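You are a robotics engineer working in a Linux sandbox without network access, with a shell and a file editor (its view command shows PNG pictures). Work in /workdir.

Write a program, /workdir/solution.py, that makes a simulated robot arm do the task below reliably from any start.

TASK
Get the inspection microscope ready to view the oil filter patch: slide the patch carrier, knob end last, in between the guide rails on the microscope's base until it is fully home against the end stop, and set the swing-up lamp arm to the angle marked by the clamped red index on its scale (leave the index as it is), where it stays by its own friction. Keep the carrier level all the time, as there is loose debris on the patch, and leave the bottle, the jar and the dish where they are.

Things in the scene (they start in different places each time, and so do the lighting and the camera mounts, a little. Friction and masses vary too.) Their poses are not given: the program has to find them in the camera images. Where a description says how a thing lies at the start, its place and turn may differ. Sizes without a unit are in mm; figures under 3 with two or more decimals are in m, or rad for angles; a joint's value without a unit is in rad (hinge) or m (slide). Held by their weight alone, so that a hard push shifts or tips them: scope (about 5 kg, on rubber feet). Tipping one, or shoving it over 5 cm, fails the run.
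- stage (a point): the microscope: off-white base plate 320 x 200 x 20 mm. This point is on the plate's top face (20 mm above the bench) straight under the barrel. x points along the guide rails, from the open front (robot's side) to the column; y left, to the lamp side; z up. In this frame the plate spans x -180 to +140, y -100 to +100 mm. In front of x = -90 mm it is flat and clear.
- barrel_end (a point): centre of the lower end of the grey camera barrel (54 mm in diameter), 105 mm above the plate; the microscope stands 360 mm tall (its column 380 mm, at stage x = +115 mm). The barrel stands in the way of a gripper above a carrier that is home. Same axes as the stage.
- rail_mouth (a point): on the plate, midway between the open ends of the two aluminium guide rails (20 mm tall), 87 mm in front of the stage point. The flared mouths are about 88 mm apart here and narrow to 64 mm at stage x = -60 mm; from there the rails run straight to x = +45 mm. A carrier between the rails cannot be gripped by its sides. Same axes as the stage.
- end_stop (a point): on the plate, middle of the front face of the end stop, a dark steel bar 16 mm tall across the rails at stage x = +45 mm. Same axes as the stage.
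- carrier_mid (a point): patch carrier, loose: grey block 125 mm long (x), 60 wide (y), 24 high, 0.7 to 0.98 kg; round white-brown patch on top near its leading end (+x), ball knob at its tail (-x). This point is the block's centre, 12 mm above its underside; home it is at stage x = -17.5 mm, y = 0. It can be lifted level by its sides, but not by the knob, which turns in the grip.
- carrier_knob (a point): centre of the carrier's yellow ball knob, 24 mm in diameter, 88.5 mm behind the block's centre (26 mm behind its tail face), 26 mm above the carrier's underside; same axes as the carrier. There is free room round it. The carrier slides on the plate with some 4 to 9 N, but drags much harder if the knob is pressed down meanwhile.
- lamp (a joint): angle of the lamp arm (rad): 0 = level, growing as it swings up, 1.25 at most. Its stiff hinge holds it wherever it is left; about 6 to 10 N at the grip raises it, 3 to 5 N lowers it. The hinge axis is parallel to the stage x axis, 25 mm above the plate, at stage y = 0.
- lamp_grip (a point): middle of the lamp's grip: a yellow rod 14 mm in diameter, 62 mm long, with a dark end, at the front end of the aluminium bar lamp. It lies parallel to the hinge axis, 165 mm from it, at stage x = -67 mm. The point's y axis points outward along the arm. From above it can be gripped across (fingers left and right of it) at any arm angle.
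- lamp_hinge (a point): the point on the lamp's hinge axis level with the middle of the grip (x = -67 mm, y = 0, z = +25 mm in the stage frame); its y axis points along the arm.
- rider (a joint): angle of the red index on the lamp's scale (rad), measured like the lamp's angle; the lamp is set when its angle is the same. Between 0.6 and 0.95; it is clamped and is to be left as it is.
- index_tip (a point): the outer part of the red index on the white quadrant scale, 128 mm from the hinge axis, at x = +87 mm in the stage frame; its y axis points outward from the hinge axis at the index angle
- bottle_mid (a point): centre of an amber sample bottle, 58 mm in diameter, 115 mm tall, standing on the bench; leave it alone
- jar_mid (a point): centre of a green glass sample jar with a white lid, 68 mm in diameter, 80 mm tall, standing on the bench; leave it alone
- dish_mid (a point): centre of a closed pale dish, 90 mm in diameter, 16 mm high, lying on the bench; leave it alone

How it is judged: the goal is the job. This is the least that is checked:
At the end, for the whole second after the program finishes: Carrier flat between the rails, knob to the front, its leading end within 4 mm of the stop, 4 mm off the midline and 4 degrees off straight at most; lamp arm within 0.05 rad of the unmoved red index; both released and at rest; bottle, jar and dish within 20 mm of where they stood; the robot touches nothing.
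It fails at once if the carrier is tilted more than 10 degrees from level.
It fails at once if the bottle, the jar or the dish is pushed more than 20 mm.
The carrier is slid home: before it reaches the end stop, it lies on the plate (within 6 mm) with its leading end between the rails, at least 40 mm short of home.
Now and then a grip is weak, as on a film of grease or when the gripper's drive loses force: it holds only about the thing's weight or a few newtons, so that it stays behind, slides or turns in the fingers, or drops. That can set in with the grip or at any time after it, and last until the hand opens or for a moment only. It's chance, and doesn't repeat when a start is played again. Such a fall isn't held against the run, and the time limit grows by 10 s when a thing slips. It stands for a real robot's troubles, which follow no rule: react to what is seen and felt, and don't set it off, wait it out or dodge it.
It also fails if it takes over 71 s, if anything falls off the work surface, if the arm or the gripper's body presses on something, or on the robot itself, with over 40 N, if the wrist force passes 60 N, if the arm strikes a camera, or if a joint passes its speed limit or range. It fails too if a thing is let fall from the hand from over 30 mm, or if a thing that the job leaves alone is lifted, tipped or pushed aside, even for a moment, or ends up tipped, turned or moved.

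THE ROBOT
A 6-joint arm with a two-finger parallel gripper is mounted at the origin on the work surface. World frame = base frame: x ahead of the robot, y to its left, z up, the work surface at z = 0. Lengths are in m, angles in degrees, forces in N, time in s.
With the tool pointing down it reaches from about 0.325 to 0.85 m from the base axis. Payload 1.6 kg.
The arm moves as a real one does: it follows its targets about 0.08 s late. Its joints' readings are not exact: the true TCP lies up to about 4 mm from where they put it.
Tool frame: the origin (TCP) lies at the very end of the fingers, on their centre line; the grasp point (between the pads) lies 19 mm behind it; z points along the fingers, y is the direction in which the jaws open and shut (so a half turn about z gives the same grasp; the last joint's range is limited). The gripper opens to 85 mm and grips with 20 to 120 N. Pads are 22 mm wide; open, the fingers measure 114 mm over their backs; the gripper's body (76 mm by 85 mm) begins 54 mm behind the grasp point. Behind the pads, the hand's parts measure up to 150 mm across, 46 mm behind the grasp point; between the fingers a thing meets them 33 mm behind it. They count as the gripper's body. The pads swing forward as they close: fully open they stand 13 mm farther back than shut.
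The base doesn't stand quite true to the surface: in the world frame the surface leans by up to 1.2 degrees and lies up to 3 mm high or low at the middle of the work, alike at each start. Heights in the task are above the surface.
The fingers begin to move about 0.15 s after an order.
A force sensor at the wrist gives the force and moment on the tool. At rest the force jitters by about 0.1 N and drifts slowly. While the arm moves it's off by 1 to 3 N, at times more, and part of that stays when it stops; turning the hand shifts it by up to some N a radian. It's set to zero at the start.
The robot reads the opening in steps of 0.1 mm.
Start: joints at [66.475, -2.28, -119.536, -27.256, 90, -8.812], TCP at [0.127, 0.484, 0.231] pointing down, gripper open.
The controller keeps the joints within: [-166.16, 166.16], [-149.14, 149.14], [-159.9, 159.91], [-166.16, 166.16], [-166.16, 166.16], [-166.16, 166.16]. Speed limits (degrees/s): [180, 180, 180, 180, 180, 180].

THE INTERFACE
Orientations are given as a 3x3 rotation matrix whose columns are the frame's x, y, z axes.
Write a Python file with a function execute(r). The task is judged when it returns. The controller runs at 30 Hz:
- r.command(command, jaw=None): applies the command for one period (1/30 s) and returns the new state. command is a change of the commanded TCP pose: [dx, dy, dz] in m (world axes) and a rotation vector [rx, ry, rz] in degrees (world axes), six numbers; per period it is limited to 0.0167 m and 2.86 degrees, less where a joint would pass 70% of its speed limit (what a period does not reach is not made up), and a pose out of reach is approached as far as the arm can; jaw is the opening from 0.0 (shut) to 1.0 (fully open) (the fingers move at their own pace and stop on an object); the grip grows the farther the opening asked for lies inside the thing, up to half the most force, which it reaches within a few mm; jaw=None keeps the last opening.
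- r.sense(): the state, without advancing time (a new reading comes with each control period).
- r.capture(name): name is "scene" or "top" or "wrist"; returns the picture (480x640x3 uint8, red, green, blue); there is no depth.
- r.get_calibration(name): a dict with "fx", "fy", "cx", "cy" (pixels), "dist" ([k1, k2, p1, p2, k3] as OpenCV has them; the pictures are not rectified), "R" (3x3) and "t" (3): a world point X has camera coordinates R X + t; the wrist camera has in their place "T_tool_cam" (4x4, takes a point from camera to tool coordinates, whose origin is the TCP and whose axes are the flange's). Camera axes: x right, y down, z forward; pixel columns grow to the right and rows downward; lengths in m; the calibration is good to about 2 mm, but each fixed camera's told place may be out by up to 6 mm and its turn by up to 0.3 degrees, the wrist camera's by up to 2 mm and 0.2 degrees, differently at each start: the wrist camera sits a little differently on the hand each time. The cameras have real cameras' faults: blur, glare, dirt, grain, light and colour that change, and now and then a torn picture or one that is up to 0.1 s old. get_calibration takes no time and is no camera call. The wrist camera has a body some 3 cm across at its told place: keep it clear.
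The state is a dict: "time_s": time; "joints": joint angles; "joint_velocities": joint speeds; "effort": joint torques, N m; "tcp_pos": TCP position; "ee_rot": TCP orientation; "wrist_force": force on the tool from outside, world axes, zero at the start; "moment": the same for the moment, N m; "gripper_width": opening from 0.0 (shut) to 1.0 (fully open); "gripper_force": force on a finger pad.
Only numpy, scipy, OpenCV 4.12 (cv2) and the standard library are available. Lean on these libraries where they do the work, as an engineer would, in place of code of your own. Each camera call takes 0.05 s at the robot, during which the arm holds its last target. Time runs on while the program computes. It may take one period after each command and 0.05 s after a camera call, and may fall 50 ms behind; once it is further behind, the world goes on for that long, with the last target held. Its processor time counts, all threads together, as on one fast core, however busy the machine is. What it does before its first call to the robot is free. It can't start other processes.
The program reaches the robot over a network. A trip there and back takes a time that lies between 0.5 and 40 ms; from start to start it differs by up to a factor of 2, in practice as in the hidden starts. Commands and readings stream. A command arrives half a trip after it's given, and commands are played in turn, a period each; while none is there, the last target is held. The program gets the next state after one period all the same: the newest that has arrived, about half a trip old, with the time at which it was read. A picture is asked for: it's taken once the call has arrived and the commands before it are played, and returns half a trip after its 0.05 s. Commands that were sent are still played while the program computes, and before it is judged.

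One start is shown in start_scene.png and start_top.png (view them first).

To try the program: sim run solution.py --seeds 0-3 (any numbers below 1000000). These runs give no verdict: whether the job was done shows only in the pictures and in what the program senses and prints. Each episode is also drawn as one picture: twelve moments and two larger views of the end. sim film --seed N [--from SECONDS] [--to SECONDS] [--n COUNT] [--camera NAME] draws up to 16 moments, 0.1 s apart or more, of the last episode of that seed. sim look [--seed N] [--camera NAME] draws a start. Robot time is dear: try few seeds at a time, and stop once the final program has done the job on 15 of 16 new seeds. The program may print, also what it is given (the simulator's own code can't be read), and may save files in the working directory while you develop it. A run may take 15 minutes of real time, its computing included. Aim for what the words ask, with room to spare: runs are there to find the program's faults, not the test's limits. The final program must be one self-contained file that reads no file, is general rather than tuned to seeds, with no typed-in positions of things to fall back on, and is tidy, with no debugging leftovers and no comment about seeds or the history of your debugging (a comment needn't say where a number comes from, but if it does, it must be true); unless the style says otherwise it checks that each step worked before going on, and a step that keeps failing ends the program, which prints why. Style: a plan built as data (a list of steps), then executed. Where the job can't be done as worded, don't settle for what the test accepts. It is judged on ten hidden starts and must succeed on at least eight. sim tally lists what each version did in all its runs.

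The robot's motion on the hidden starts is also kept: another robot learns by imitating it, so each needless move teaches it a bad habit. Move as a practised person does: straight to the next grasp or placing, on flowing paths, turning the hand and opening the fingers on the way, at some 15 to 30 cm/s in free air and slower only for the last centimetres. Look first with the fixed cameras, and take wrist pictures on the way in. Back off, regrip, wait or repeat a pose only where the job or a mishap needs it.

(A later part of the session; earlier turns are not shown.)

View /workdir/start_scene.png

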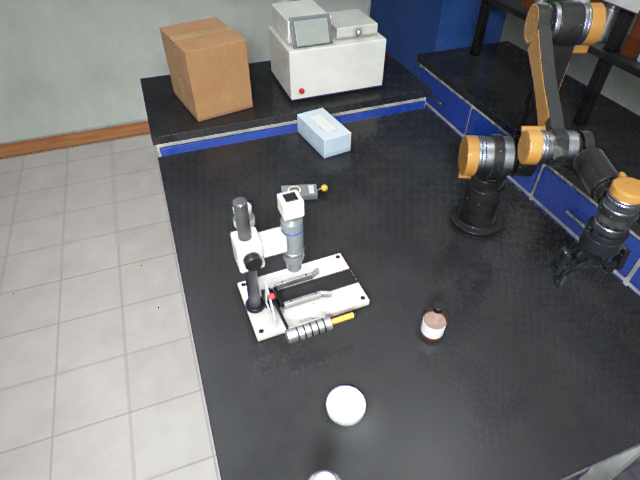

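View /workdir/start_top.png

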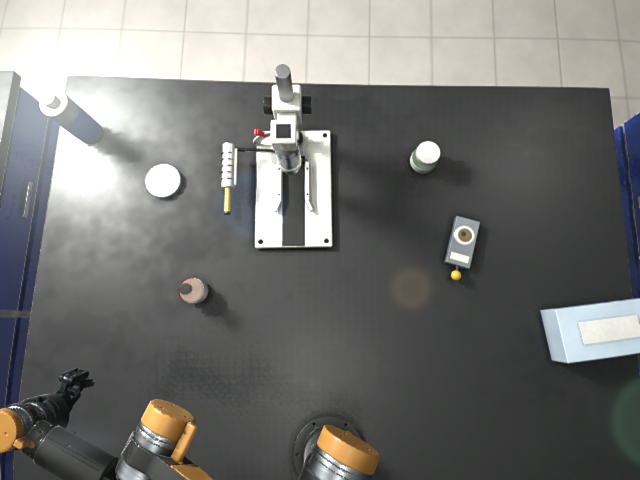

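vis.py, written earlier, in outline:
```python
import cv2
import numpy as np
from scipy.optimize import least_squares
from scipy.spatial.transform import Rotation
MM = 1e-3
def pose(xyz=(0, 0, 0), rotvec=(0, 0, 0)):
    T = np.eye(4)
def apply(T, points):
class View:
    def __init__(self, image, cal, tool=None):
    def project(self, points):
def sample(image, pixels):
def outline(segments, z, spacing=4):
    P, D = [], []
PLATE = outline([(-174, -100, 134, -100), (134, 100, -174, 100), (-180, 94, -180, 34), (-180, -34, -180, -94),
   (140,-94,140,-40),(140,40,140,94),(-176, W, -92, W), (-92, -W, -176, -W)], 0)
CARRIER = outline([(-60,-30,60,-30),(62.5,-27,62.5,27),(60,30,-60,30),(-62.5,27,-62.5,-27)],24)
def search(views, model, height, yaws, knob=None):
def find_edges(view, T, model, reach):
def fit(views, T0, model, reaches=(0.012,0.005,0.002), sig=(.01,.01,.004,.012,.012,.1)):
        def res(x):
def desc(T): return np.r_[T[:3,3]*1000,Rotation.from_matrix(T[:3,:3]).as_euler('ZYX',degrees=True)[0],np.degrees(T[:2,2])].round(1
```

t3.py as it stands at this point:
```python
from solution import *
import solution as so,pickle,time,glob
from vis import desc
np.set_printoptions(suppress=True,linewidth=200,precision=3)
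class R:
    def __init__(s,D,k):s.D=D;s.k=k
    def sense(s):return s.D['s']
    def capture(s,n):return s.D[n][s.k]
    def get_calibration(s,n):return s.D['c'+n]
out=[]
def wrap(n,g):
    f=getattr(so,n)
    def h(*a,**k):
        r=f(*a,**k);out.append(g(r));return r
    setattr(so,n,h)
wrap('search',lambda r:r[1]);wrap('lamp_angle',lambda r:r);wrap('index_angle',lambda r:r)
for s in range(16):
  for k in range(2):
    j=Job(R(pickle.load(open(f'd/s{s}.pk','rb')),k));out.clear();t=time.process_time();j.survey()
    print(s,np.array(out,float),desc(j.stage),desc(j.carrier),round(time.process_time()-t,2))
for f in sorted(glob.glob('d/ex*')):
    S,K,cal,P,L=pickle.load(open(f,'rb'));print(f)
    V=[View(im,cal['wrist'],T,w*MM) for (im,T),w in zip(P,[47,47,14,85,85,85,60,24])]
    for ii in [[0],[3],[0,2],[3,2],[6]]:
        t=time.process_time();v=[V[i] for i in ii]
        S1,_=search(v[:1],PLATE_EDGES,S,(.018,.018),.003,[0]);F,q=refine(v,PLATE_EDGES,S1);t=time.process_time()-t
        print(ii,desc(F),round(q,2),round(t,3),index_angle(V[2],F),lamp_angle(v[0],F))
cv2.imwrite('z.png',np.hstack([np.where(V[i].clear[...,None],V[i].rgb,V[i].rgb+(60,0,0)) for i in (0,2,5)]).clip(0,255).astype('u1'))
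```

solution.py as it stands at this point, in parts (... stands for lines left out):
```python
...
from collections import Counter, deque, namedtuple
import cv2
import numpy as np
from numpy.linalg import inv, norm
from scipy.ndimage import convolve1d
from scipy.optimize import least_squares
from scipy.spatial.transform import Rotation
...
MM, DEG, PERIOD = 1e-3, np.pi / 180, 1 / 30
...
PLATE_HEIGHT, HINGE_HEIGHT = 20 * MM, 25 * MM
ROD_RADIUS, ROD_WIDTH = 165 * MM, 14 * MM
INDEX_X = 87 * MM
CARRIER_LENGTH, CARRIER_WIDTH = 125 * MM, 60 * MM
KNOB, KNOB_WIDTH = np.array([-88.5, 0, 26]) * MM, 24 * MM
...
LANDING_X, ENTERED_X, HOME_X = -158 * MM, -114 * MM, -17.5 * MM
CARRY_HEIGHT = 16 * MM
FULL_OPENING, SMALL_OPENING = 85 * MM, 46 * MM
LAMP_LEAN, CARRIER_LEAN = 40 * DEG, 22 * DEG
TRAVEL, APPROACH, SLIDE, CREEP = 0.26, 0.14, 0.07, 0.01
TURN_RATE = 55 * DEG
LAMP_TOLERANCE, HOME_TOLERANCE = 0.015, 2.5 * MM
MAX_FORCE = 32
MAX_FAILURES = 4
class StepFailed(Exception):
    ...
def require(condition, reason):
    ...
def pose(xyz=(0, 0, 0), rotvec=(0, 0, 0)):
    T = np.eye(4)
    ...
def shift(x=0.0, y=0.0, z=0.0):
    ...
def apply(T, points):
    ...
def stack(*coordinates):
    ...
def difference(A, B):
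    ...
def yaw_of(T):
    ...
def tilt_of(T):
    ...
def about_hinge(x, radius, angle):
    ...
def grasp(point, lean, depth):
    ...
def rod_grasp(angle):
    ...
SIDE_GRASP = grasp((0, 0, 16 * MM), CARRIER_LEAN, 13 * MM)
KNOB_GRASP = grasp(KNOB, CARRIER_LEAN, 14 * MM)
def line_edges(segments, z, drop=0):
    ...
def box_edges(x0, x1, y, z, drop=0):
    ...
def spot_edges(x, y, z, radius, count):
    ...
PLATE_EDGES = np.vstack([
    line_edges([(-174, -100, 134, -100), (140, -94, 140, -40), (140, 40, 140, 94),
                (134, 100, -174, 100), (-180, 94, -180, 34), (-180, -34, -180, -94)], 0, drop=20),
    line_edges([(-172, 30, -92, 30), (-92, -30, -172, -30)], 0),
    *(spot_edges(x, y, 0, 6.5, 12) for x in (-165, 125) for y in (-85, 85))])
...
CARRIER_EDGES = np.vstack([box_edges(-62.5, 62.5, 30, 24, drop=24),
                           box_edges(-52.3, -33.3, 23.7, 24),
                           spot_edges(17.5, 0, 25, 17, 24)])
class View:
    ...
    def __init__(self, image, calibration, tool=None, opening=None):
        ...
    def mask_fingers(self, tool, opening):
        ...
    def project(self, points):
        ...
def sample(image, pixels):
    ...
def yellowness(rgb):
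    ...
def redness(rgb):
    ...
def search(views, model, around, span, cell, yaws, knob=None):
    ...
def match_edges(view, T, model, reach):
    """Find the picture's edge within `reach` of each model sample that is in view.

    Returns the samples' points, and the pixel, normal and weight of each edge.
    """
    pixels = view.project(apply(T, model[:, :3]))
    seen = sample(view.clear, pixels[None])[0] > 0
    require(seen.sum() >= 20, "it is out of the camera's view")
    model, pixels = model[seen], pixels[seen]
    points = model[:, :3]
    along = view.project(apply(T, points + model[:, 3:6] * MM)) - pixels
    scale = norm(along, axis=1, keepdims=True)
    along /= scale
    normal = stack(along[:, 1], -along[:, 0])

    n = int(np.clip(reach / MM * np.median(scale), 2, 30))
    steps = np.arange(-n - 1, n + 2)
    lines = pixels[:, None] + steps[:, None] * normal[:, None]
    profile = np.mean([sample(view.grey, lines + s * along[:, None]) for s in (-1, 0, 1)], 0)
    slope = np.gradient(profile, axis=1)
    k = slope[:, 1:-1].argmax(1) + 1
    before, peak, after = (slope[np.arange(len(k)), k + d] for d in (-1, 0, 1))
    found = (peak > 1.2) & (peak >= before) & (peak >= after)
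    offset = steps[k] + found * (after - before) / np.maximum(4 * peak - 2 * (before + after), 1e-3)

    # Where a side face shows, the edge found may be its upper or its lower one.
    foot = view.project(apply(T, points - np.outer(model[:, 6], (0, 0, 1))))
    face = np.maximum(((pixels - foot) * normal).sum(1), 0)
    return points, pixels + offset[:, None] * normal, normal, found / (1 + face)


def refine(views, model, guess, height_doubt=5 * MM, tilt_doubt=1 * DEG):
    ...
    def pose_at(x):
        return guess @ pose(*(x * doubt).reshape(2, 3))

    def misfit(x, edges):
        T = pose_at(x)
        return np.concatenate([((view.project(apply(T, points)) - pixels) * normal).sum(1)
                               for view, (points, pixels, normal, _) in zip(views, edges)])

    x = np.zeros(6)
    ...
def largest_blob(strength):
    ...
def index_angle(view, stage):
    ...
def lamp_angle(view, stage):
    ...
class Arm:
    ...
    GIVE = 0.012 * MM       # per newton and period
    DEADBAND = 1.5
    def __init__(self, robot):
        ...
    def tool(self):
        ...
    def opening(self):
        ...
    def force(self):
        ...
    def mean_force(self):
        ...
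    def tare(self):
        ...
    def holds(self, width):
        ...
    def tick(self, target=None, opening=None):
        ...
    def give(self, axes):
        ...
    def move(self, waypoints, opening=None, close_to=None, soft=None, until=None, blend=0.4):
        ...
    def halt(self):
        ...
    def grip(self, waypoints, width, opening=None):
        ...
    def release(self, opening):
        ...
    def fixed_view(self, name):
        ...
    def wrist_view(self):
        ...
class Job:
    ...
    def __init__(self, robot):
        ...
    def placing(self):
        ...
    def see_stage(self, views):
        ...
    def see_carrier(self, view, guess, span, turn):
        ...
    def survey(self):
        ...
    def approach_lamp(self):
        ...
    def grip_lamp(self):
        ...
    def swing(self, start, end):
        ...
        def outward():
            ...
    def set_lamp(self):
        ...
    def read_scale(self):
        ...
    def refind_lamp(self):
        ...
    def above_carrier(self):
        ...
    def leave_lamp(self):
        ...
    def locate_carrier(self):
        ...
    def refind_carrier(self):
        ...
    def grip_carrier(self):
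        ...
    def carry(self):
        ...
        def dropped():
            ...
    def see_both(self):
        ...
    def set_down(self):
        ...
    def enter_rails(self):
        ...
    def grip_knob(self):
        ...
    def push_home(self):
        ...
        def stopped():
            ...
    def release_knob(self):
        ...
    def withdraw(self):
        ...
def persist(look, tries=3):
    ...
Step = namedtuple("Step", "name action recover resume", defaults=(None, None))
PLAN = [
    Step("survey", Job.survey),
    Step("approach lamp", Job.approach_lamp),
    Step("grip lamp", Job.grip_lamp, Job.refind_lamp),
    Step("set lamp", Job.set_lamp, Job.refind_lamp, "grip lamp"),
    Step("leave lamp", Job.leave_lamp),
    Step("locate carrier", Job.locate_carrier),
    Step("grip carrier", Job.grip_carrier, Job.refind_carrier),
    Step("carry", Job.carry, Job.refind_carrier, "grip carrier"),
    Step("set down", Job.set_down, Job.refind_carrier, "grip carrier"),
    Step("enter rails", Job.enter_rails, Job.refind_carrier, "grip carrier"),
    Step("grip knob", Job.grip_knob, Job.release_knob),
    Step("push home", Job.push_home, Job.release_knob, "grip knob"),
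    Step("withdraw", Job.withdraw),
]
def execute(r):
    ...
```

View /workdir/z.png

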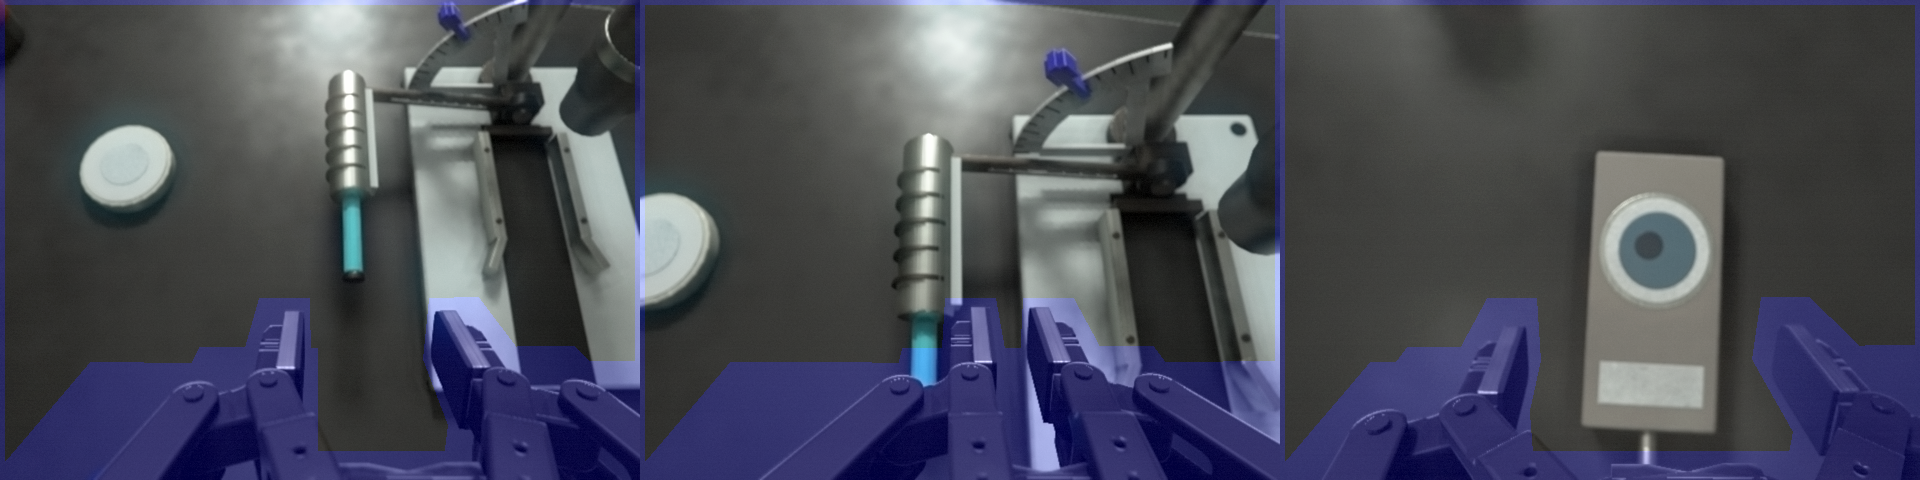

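```bash
cd /workdir; cat > t4.py <<'E'
from solution import *
import pickle,glob
from vis import desc,ortho
np.set_printoptions(suppress=True,linewidth=200,precision=2)
def draw(v,T,M,k=2):
    im=cv2.resize(v.rgb[...,::-1].astype('u1'),None,fx=k,fy=k,interpolation=cv2.INTER_CUBIC)
    for p in v.project(apply(T,M[:,:3])): cv2.circle(im,tuple(int(round(a)) for a in (p+.5)*k-.5),1,(0,0,255),-1)
    return im
if __name__=='__main__':
  I=[]
  for f in sorted(glob.glob('d/ex*'))[:2]:
    S,K,cal,P,L=pickle.load(open(f,'rb'));print(f)
    V=[View(im,cal['wrist'],T,w*MM) for (im,T),w in zip(P,[47,47,14,85,85,85,60,24])]
    S1,_=search(V[3:4],PLATE_EDGES,S,(.018,.018),.003,[0]);F,q=refine([V[i] for i in (0,2,3,6)],PLATE_EDGES,S1);print(desc(F),q)
    I.append(np.hstack([draw(V[i],F,PLATE_EDGES)[:800,560:] for i in (0,2,3)]))
  J=[]
  for s,n,x,y in [(2,'scene',230,220),(0,'top',270,110),(0,'scene',210,200),(9,'top',240,110)]:
    D=pickle.load(open(f'd/s{s}.pk','rb'));v=View(D[n][0],D['c'+n])
    S,_=search([v], PLATE_EDGES, shift(0.62, 0, PLATE_HEIGHT), (0.2, 0.35),4 * MM, np.arange(-36, 37, 3) * DEG)
    S,_=refine([v],PLATE_EDGES,S,.0005,.003);J.append(draw(v,S,PLATE_EDGES,4)[y*4:y*4+540,x*4:x*4+540])
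  cv2.imwrite('z.png',np.vstack(I+[np.hstack(J)]))
E
python3 t4.py
```

View /workdir/z.png

```text
d/ex-30.pk
[669.  -32.5  20.  -10.7  -0.8   0.3] 0.5524861878453039
d/ex61.pk
[627.5  61.1  16.9  -9.3  -0.7   0.2] 0.6746143057503506
```

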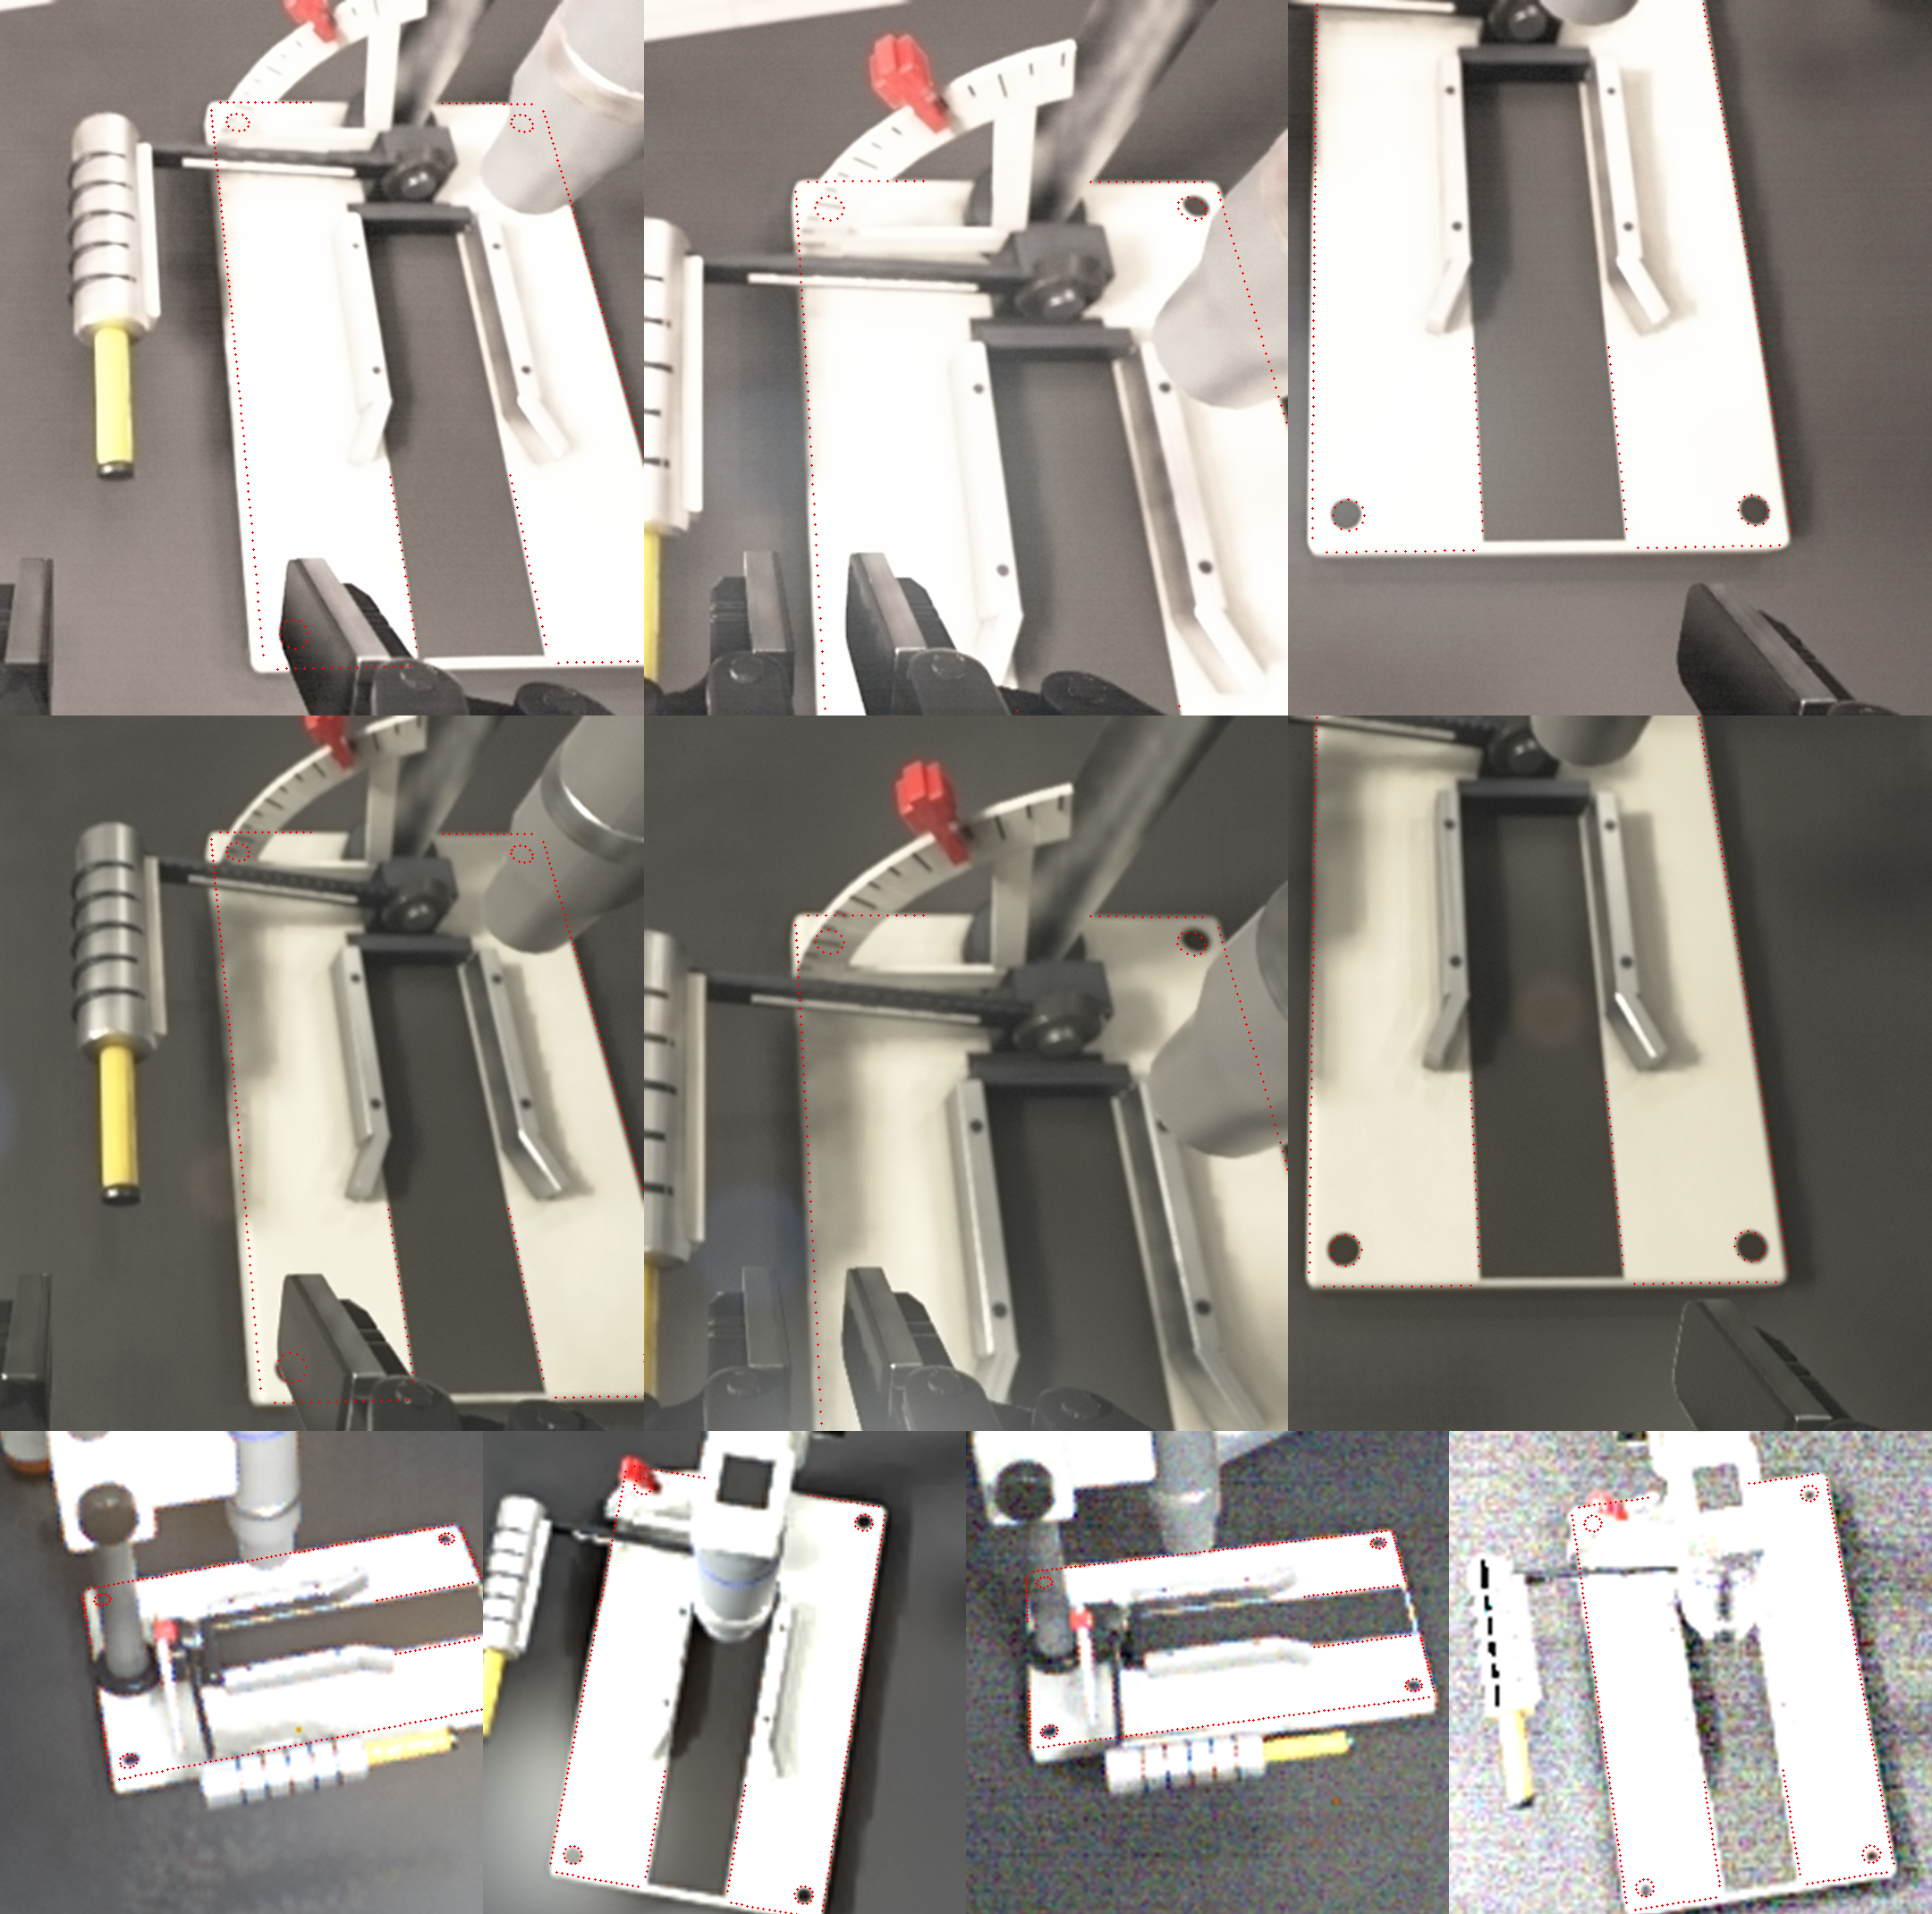

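```bash
cd /workdir; python3 - <<'E'
s=open('solution.py').read()
s=s.replace("found / (1 + face)","found / (1 + face ** 2)")
s=s.replace("pose(*(x * doubt)","pose(*(x[:6] * doubt)")
s=s.replace("""- pixels) * normal).sum(1)
                               for view, (points, pixels, normal, _) in zip(views, edges)])

    x = np.zeros(6)""","""- pixels) * normal).sum(1) - bloom
                               for view, bloom, (points, pixels, normal, _) in zip(views, x[6:], edges)])

    # Besides the pose, each picture has one unknown: how far its bright areas bloom, in pixels.
    x = np.zeros(6 + len(views))""")
open('solution.py','w').write(s)
E
python3 t3.py | awk 'NR>32||NR%2'; cat > t5.py <<'E'
from solution import *
import pickle,glob
from vis import desc
np.set_printoptions(suppress=True,linewidth=200,precision=2)
def pts(m):
    a,b,y,tx,tr,tR,bx,cy,fx=m
    return np.array([(x,s*y,20.3) for x in(a,b) for s in(1,-1)]+[(fx,cy,0.3),(fx,-cy,0.3),(bx,-cy,0.3)]+[about_hinge(tx*MM,(tr if d%15 else tR)*MM,d*DEG)/MM for d in range(15,75,5)])*MM
m0=np.array([-43.5,27.5,37,85,104,102,125,85,-165.])
O=[];S0=[]
for n,f in enumerate(sorted(glob.glob('d/ex*'))):
    S,K,cal,P,L=pickle.load(open(f,'rb'))
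    V=[View(im,cal['wrist'],T,w*MM) for (im,T),w in zip(P,[47,47,14,85,85,85,60,24])]
    S1,_=search(V[3:4],PLATE_EDGES,S,(.018,.018),.003,[0]);F,q=refine([V[i] for i in (0,2,3,6)],PLATE_EDGES,S1);S0.append(F);print(desc(F))
    for i in (0,1,2,3,6,7):
        v=V[i];g=cv2.GaussianBlur(v.grey,(0,0),3)-cv2.GaussianBlur(v.grey,(0,0),1.5);G=cv2.GaussianBlur(v.grey,(0,0),.5)
        for k,p in enumerate(v.project(apply(F,pts(m0)))):
            x,y=np.rint(p).astype(int)
            if not(20<x<620 and 20<y<460 and v.clear[y,x]) or (k>6 and i!=2):continue
            R=4 if k>6 else 8 if k<4 else int(9.5*434/1000/apply(v.from_world@F,pts(m0)[k])[2]*(.8 if k==6 else 1))
            if y<R or x<R or x+R>638: continue
            yy,xx=np.mgrid[y-R:y+R+1,x-R:x+R+1];w=g[yy,xx] if not 4<=k<=6 else np.percentile(G[yy,xx],80)-G[yy,xx]
            w=w*(np.hypot(xx-p[0],yy-p[1])<=(R if k>3 else 4 if i<6 else 7))
            if w.max()<3:continue
            w=np.clip(w-.5*w.max(),0,None);O.append((n,i,v,k,np.array([(w*xx).sum(),(w*yy).sum()])/w.sum()))
def res(x):
    M=pts(x[:9]);return np.concatenate([v.project(apply(S0[n]@pose(*x[9+6*n:15+6*n].reshape(2,3)*MM),M[k]))-q for n,i,v,k,q in O]+[(x[6:9]-m0[6:])*2])
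r=least_squares(res,np.r_[m0,np.zeros(18)],loss='cauchy',f_scale=.7);print(r.x[:9])
for n in range(3):print(desc(S0[n]@pose(*r.x[9+6*n:15+6*n].reshape(2,3)*MM)))
for n in range(3):
  for i in range(8):print(n,i,*[f'{o[3]}:{e[0]:.1f},{e[1]:.1f}' for o,e in zip(O,r.fun[:-3].reshape(-1,2)) if o[:2]==(n,i)])
E
python3 t5.py
```

```text
0 [0.625 0.912 0.07  0.2   0.829 0.978] [661.7 -30.2  20.6 -11.2   0.1   0. ] [ 548.9 -296.9   -0.    16.6    0.    -0. ] 0.41
1 [0.582 0.864 0.122 0.376 0.762 0.746] [672.9  74.4  20.7  10.1   0.1   0.1] [ 444.7 -396.4   -0.     2.     0.     0. ] 0.39
2 [0.465 0.701 0.026 0.194 0.798 0.906] [624.9  61.8  20.1  -9.5   0.1  -0. ] [ 532.1 -389.3   -0.   -32.5    0.    -0. ] 0.4
3 [0.647 0.932 0.274 0.318 0.748 0.704] [640.7 -46.4  18.8   1.9  -0.2  -0.1] [ 492.8 -427.3   -0.   -13.6    0.    -0. ] 0.38
4 [0.687 0.906 0.226 0.306 0.847 0.803] [664.6  99.9  20.9  -9.6   0.2   0.1] [ 482.6 -400.4   -0.   -18.8    0.    -0. ] 0.38
5 [0.684 0.833 0.1   0.43  0.894 0.914] [685.5  54.1  20.9  -5.    0.2   0.1] [ 499.7 -326.3   -0.   -26.     0.    -0. ] 0.38
6 [0.658 0.851 0.062 0.29  0.656 0.657] [671.1  67.9  18.7  -3.   -0.2  -0.1] [ 530.9 -337.8   -0.   -11.9    0.    -0. ] 0.39
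7 [0.698 0.944 0.07  0.23  0.797 0.802] [673.4  75.4  18.8  -6.3  -0.2  -0.1] [ 528.8 -305.6   -0.    18.4    0.    -0. ] 0.4
8 [0.723 0.862 0.066 0.194 0.747 0.725] [646.9  65.3  18.9   6.4  -0.2  -0.1] [ 513.9 -362.9   -0.    -7.3    0.    -0. ] 0.41
9 [0.572 0.85  0.234 0.374 0.925 0.977] [677.8  27.5  19.5   6.2   0.   -0.1] [ 516.7 -268.7    0.    14.2   -0.    -0. ] 0.41
10 [0.648 0.941 0.25  0.27  0.701 0.711] [655.3 -25.5  18.6  -8.1  -0.3  -0.1] [ 508.1 -411.1   -0.    18.4    0.    -0. ] 0.41
11 [0.53  0.735 0.086 0.456 0.8   0.772] [650.6  17.4  19.3 -10.9  -0.1  -0.1] [ 493.2 -272.8   -0.   -19.7   -0.     0. ] 0.38
12 [0.67  1.066 0.27  0.36  0.907 0.911] [619.5 127.5  19.4  -7.5  -0.2  -0. ] [ 445.7 -344.1   -0.   -14.2    0.    -0. ] 0.38
13 [0.594 0.815 0.226 0.196 0.926 0.942] [673.4  53.2  20.6  -5.5   0.   -0. ] [ 522.3 -358.3   -0.   -30.1    0.    -0. ] 0.38
14 [0.636 1.038 0.258 0.37  0.782 0.79 ] [672.4  61.6  18.8   8.4  -0.2  -0.2] [ 449.9 -296.    -0.    16.4    0.     0. ] 0.38
15 [0.612 1.052 0.27  0.272 0.757 0.766] [654.2 117.2  18.8 -10.4  -0.3  -0.1] [ 512.1 -420.2   -0.    -2.     0.    -0. ] 0.38
d/ex-30.pk
[0] [667.1 -30.6  20.4 -10.2  -1.1  -0.2] 0.51 0.023 0.8550754017305319 0.08600000000000022
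[3] [668.2 -32.4  22.2 -11.1  -1.   -1.6] 0.89 0.02 0.790606060606061 0.1940000000000003
[0, 2] [668.7 -32.   19.2 -10.4  -1.1  -0.1] 0.5 0.03 0.8474975609756101 0.07800000000000021
[3, 2] [668.9 -32.2  21.  -11.   -0.8  -0.5] 0.7 0.03 0.8226396965865996 0.21600000000000033
[6] [668.5 -33.9  20.7 -11.1  -1.   -0.4] 0.92 0.022 0.8127004830917881 None
d/ex61.pk
[0] [627.   61.5  16.9  -9.1  -0.9  -0.3] 0.5 0.013 0.9110215827338134 0.09000000000000022
[3] [626.6  61.3  19.6  -9.5  -1.1  -1.5] 0.99 0.014 0.8648259587020654 0.26200000000000034
[0, 2] [625.7  62.1  17.7  -8.9  -1.4  -0.3] 0.45 0.018 0.9121927007299274 0.09000000000000022
[3, 2] [627.   61.4  19.1  -9.4  -1.1  -1. ] 0.72 0.018 0.8797695716395868 0.27400000000000035
[6] [627.1  60.4  17.8  -9.5  -0.9  -0. ] 0.91 0.014 0.8982189781021902 None
d/ex75.pk
[0] [678.6  69.1  19.5  10.7  -0.7  -0.1] 0.7 0.014 0.788795811518325 0.08600000000000022
[3] [678.   67.8  19.8  10.1  -0.   -0.6] 0.92 0.013 0.7620958904109593 0.21000000000000033
[0, 2] [678.2  68.1  19.   10.7  -1.4  -0.4] 0.5 0.018 0.7883800000000003 0.0740000000000002
[3, 2] [678.4  68.6  20.4  10.4  -0.7  -0.2] 0.8 0.018 0.7763321799307962 0.22400000000000034
[6] [678.1  67.6  19.6  10.3  -0.7   0.3] 0.91 0.014 0.7863686006825942 None
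[669.2 -32.9  18.9 -10.8  -0.7   0.2]
[627.5  61.   17.   -9.3  -0.7   0.1]
[678.8  68.3  19.   10.5  -0.8   0.5]
[ -44.24   25.98   37.38   86.74  103.55  102.02  125.08   85.55 -165.08]
[668.8 -33.3  19.8 -10.9  -0.6   0.2]
[627.1  61.   17.8  -9.5  -0.6   0.2]
[678.1  68.1  20.2  10.4  -0.7   0.6]
0 0 0:0.9,-0.5 1:0.8,-0.4 2:1.2,-0.2 3:0.6,0.1 6:4.3,-3.7
0 1 0:-0.3,-0.5 2:-0.2,-0.0 3:0.1,0.3
0 2 0:-0.5,-0.9 1:0.2,-0.3 2:-0.5,-0.4 3:-0.1,0.2 6:-0.5,2.0 7:2.4,-3.6 8:2.2,-5.8 9:2.0,-3.7 10:0.1,0.6 11:-0.3,0.1 12:-0.7,-0.1 14:0.2,-0.9 15:-0.6,-0.4 16:-1.5,-2.8 17:-0.1,-0.3 18:0.2,-0.4
0 3 0:0.9,0.7 1:0.5,0.8 2:0.8,1.4 3:0.5,1.5 4:0.9,0.2 5:0.7,0.3
0 4
0 5
0 6 0:-0.3,2.4 1:-1.4,2.2 4:0.4,-0.1 5:-2.0,-0.2
0 7 0:-0.1,0.5 1:-1.1,0.6
1 0 0:0.5,-1.0 1:0.4,-1.0 2:0.3,-0.8 3:0.0,-0.6 6:-0.2,-3.7
1 1 0:-0.1,-1.2 2:-0.2,-0.6 3:0.0,-0.1
1 2 0:0.4,-0.7 1:0.7,-0.4 2:0.1,-0.4 3:1.3,-0.4 6:-0.1,1.9 7:2.1,-0.7 8:0.1,0.1 9:-0.4,0.3 10:-0.1,0.6 11:-0.4,0.4 12:-0.2,0.3 13:-0.5,0.1 14:0.8,0.4 15:0.5,-0.3 16:-0.8,-1.8 17:0.0,-0.0 18:0.5,-0.2
1 3 0:0.3,0.3 1:0.1,0.4 2:0.2,0.8 3:-0.0,0.9 4:-0.0,0.2 5:0.3,0.2
1 4
1 5
1 6 0:-0.4,1.7 1:-1.1,1.8 4:-0.5,-0.1 5:-1.9,-0.5
1 7 0:0.5,0.1 1:-0.5,0.4
2 0 0:0.8,-0.6 1:0.5,-0.5 2:0.7,-0.5 3:0.3,-0.3 6:-0.1,-0.5
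2 1 0:0.3,-0.9 2:0.1,-0.4
2 2 0:0.0,-0.7 1:0.6,-0.2 2:-0.1,-0.2 3:0.8,-0.6 6:0.4,0.6 7:2.2,0.1 8:2.0,-0.4 9:1.3,-0.2 10:0.1,0.6 11:0.3,0.5 12:1.5,-0.4 13:-2.5,-2.5 14:-0.3,0.4 15:-0.4,0.3 16:-0.3,-0.0 17:0.2,0.2 18:0.2,0.2
2 3 0:0.2,0.3 1:0.0,0.1 2:-0.1,0.7 3:-0.4,0.5 4:0.4,0.4 5:1.2,0.3
2 4
2 5
2 6 0:-0.6,0.4 1:-0.7,0.2 4:-0.1,0.0 5:-0.1,-0.5
2 7 0:-0.6,-0.5 1:-0.4,-0.4 2:-1.0,0.3 3:-0.8,0.3
```

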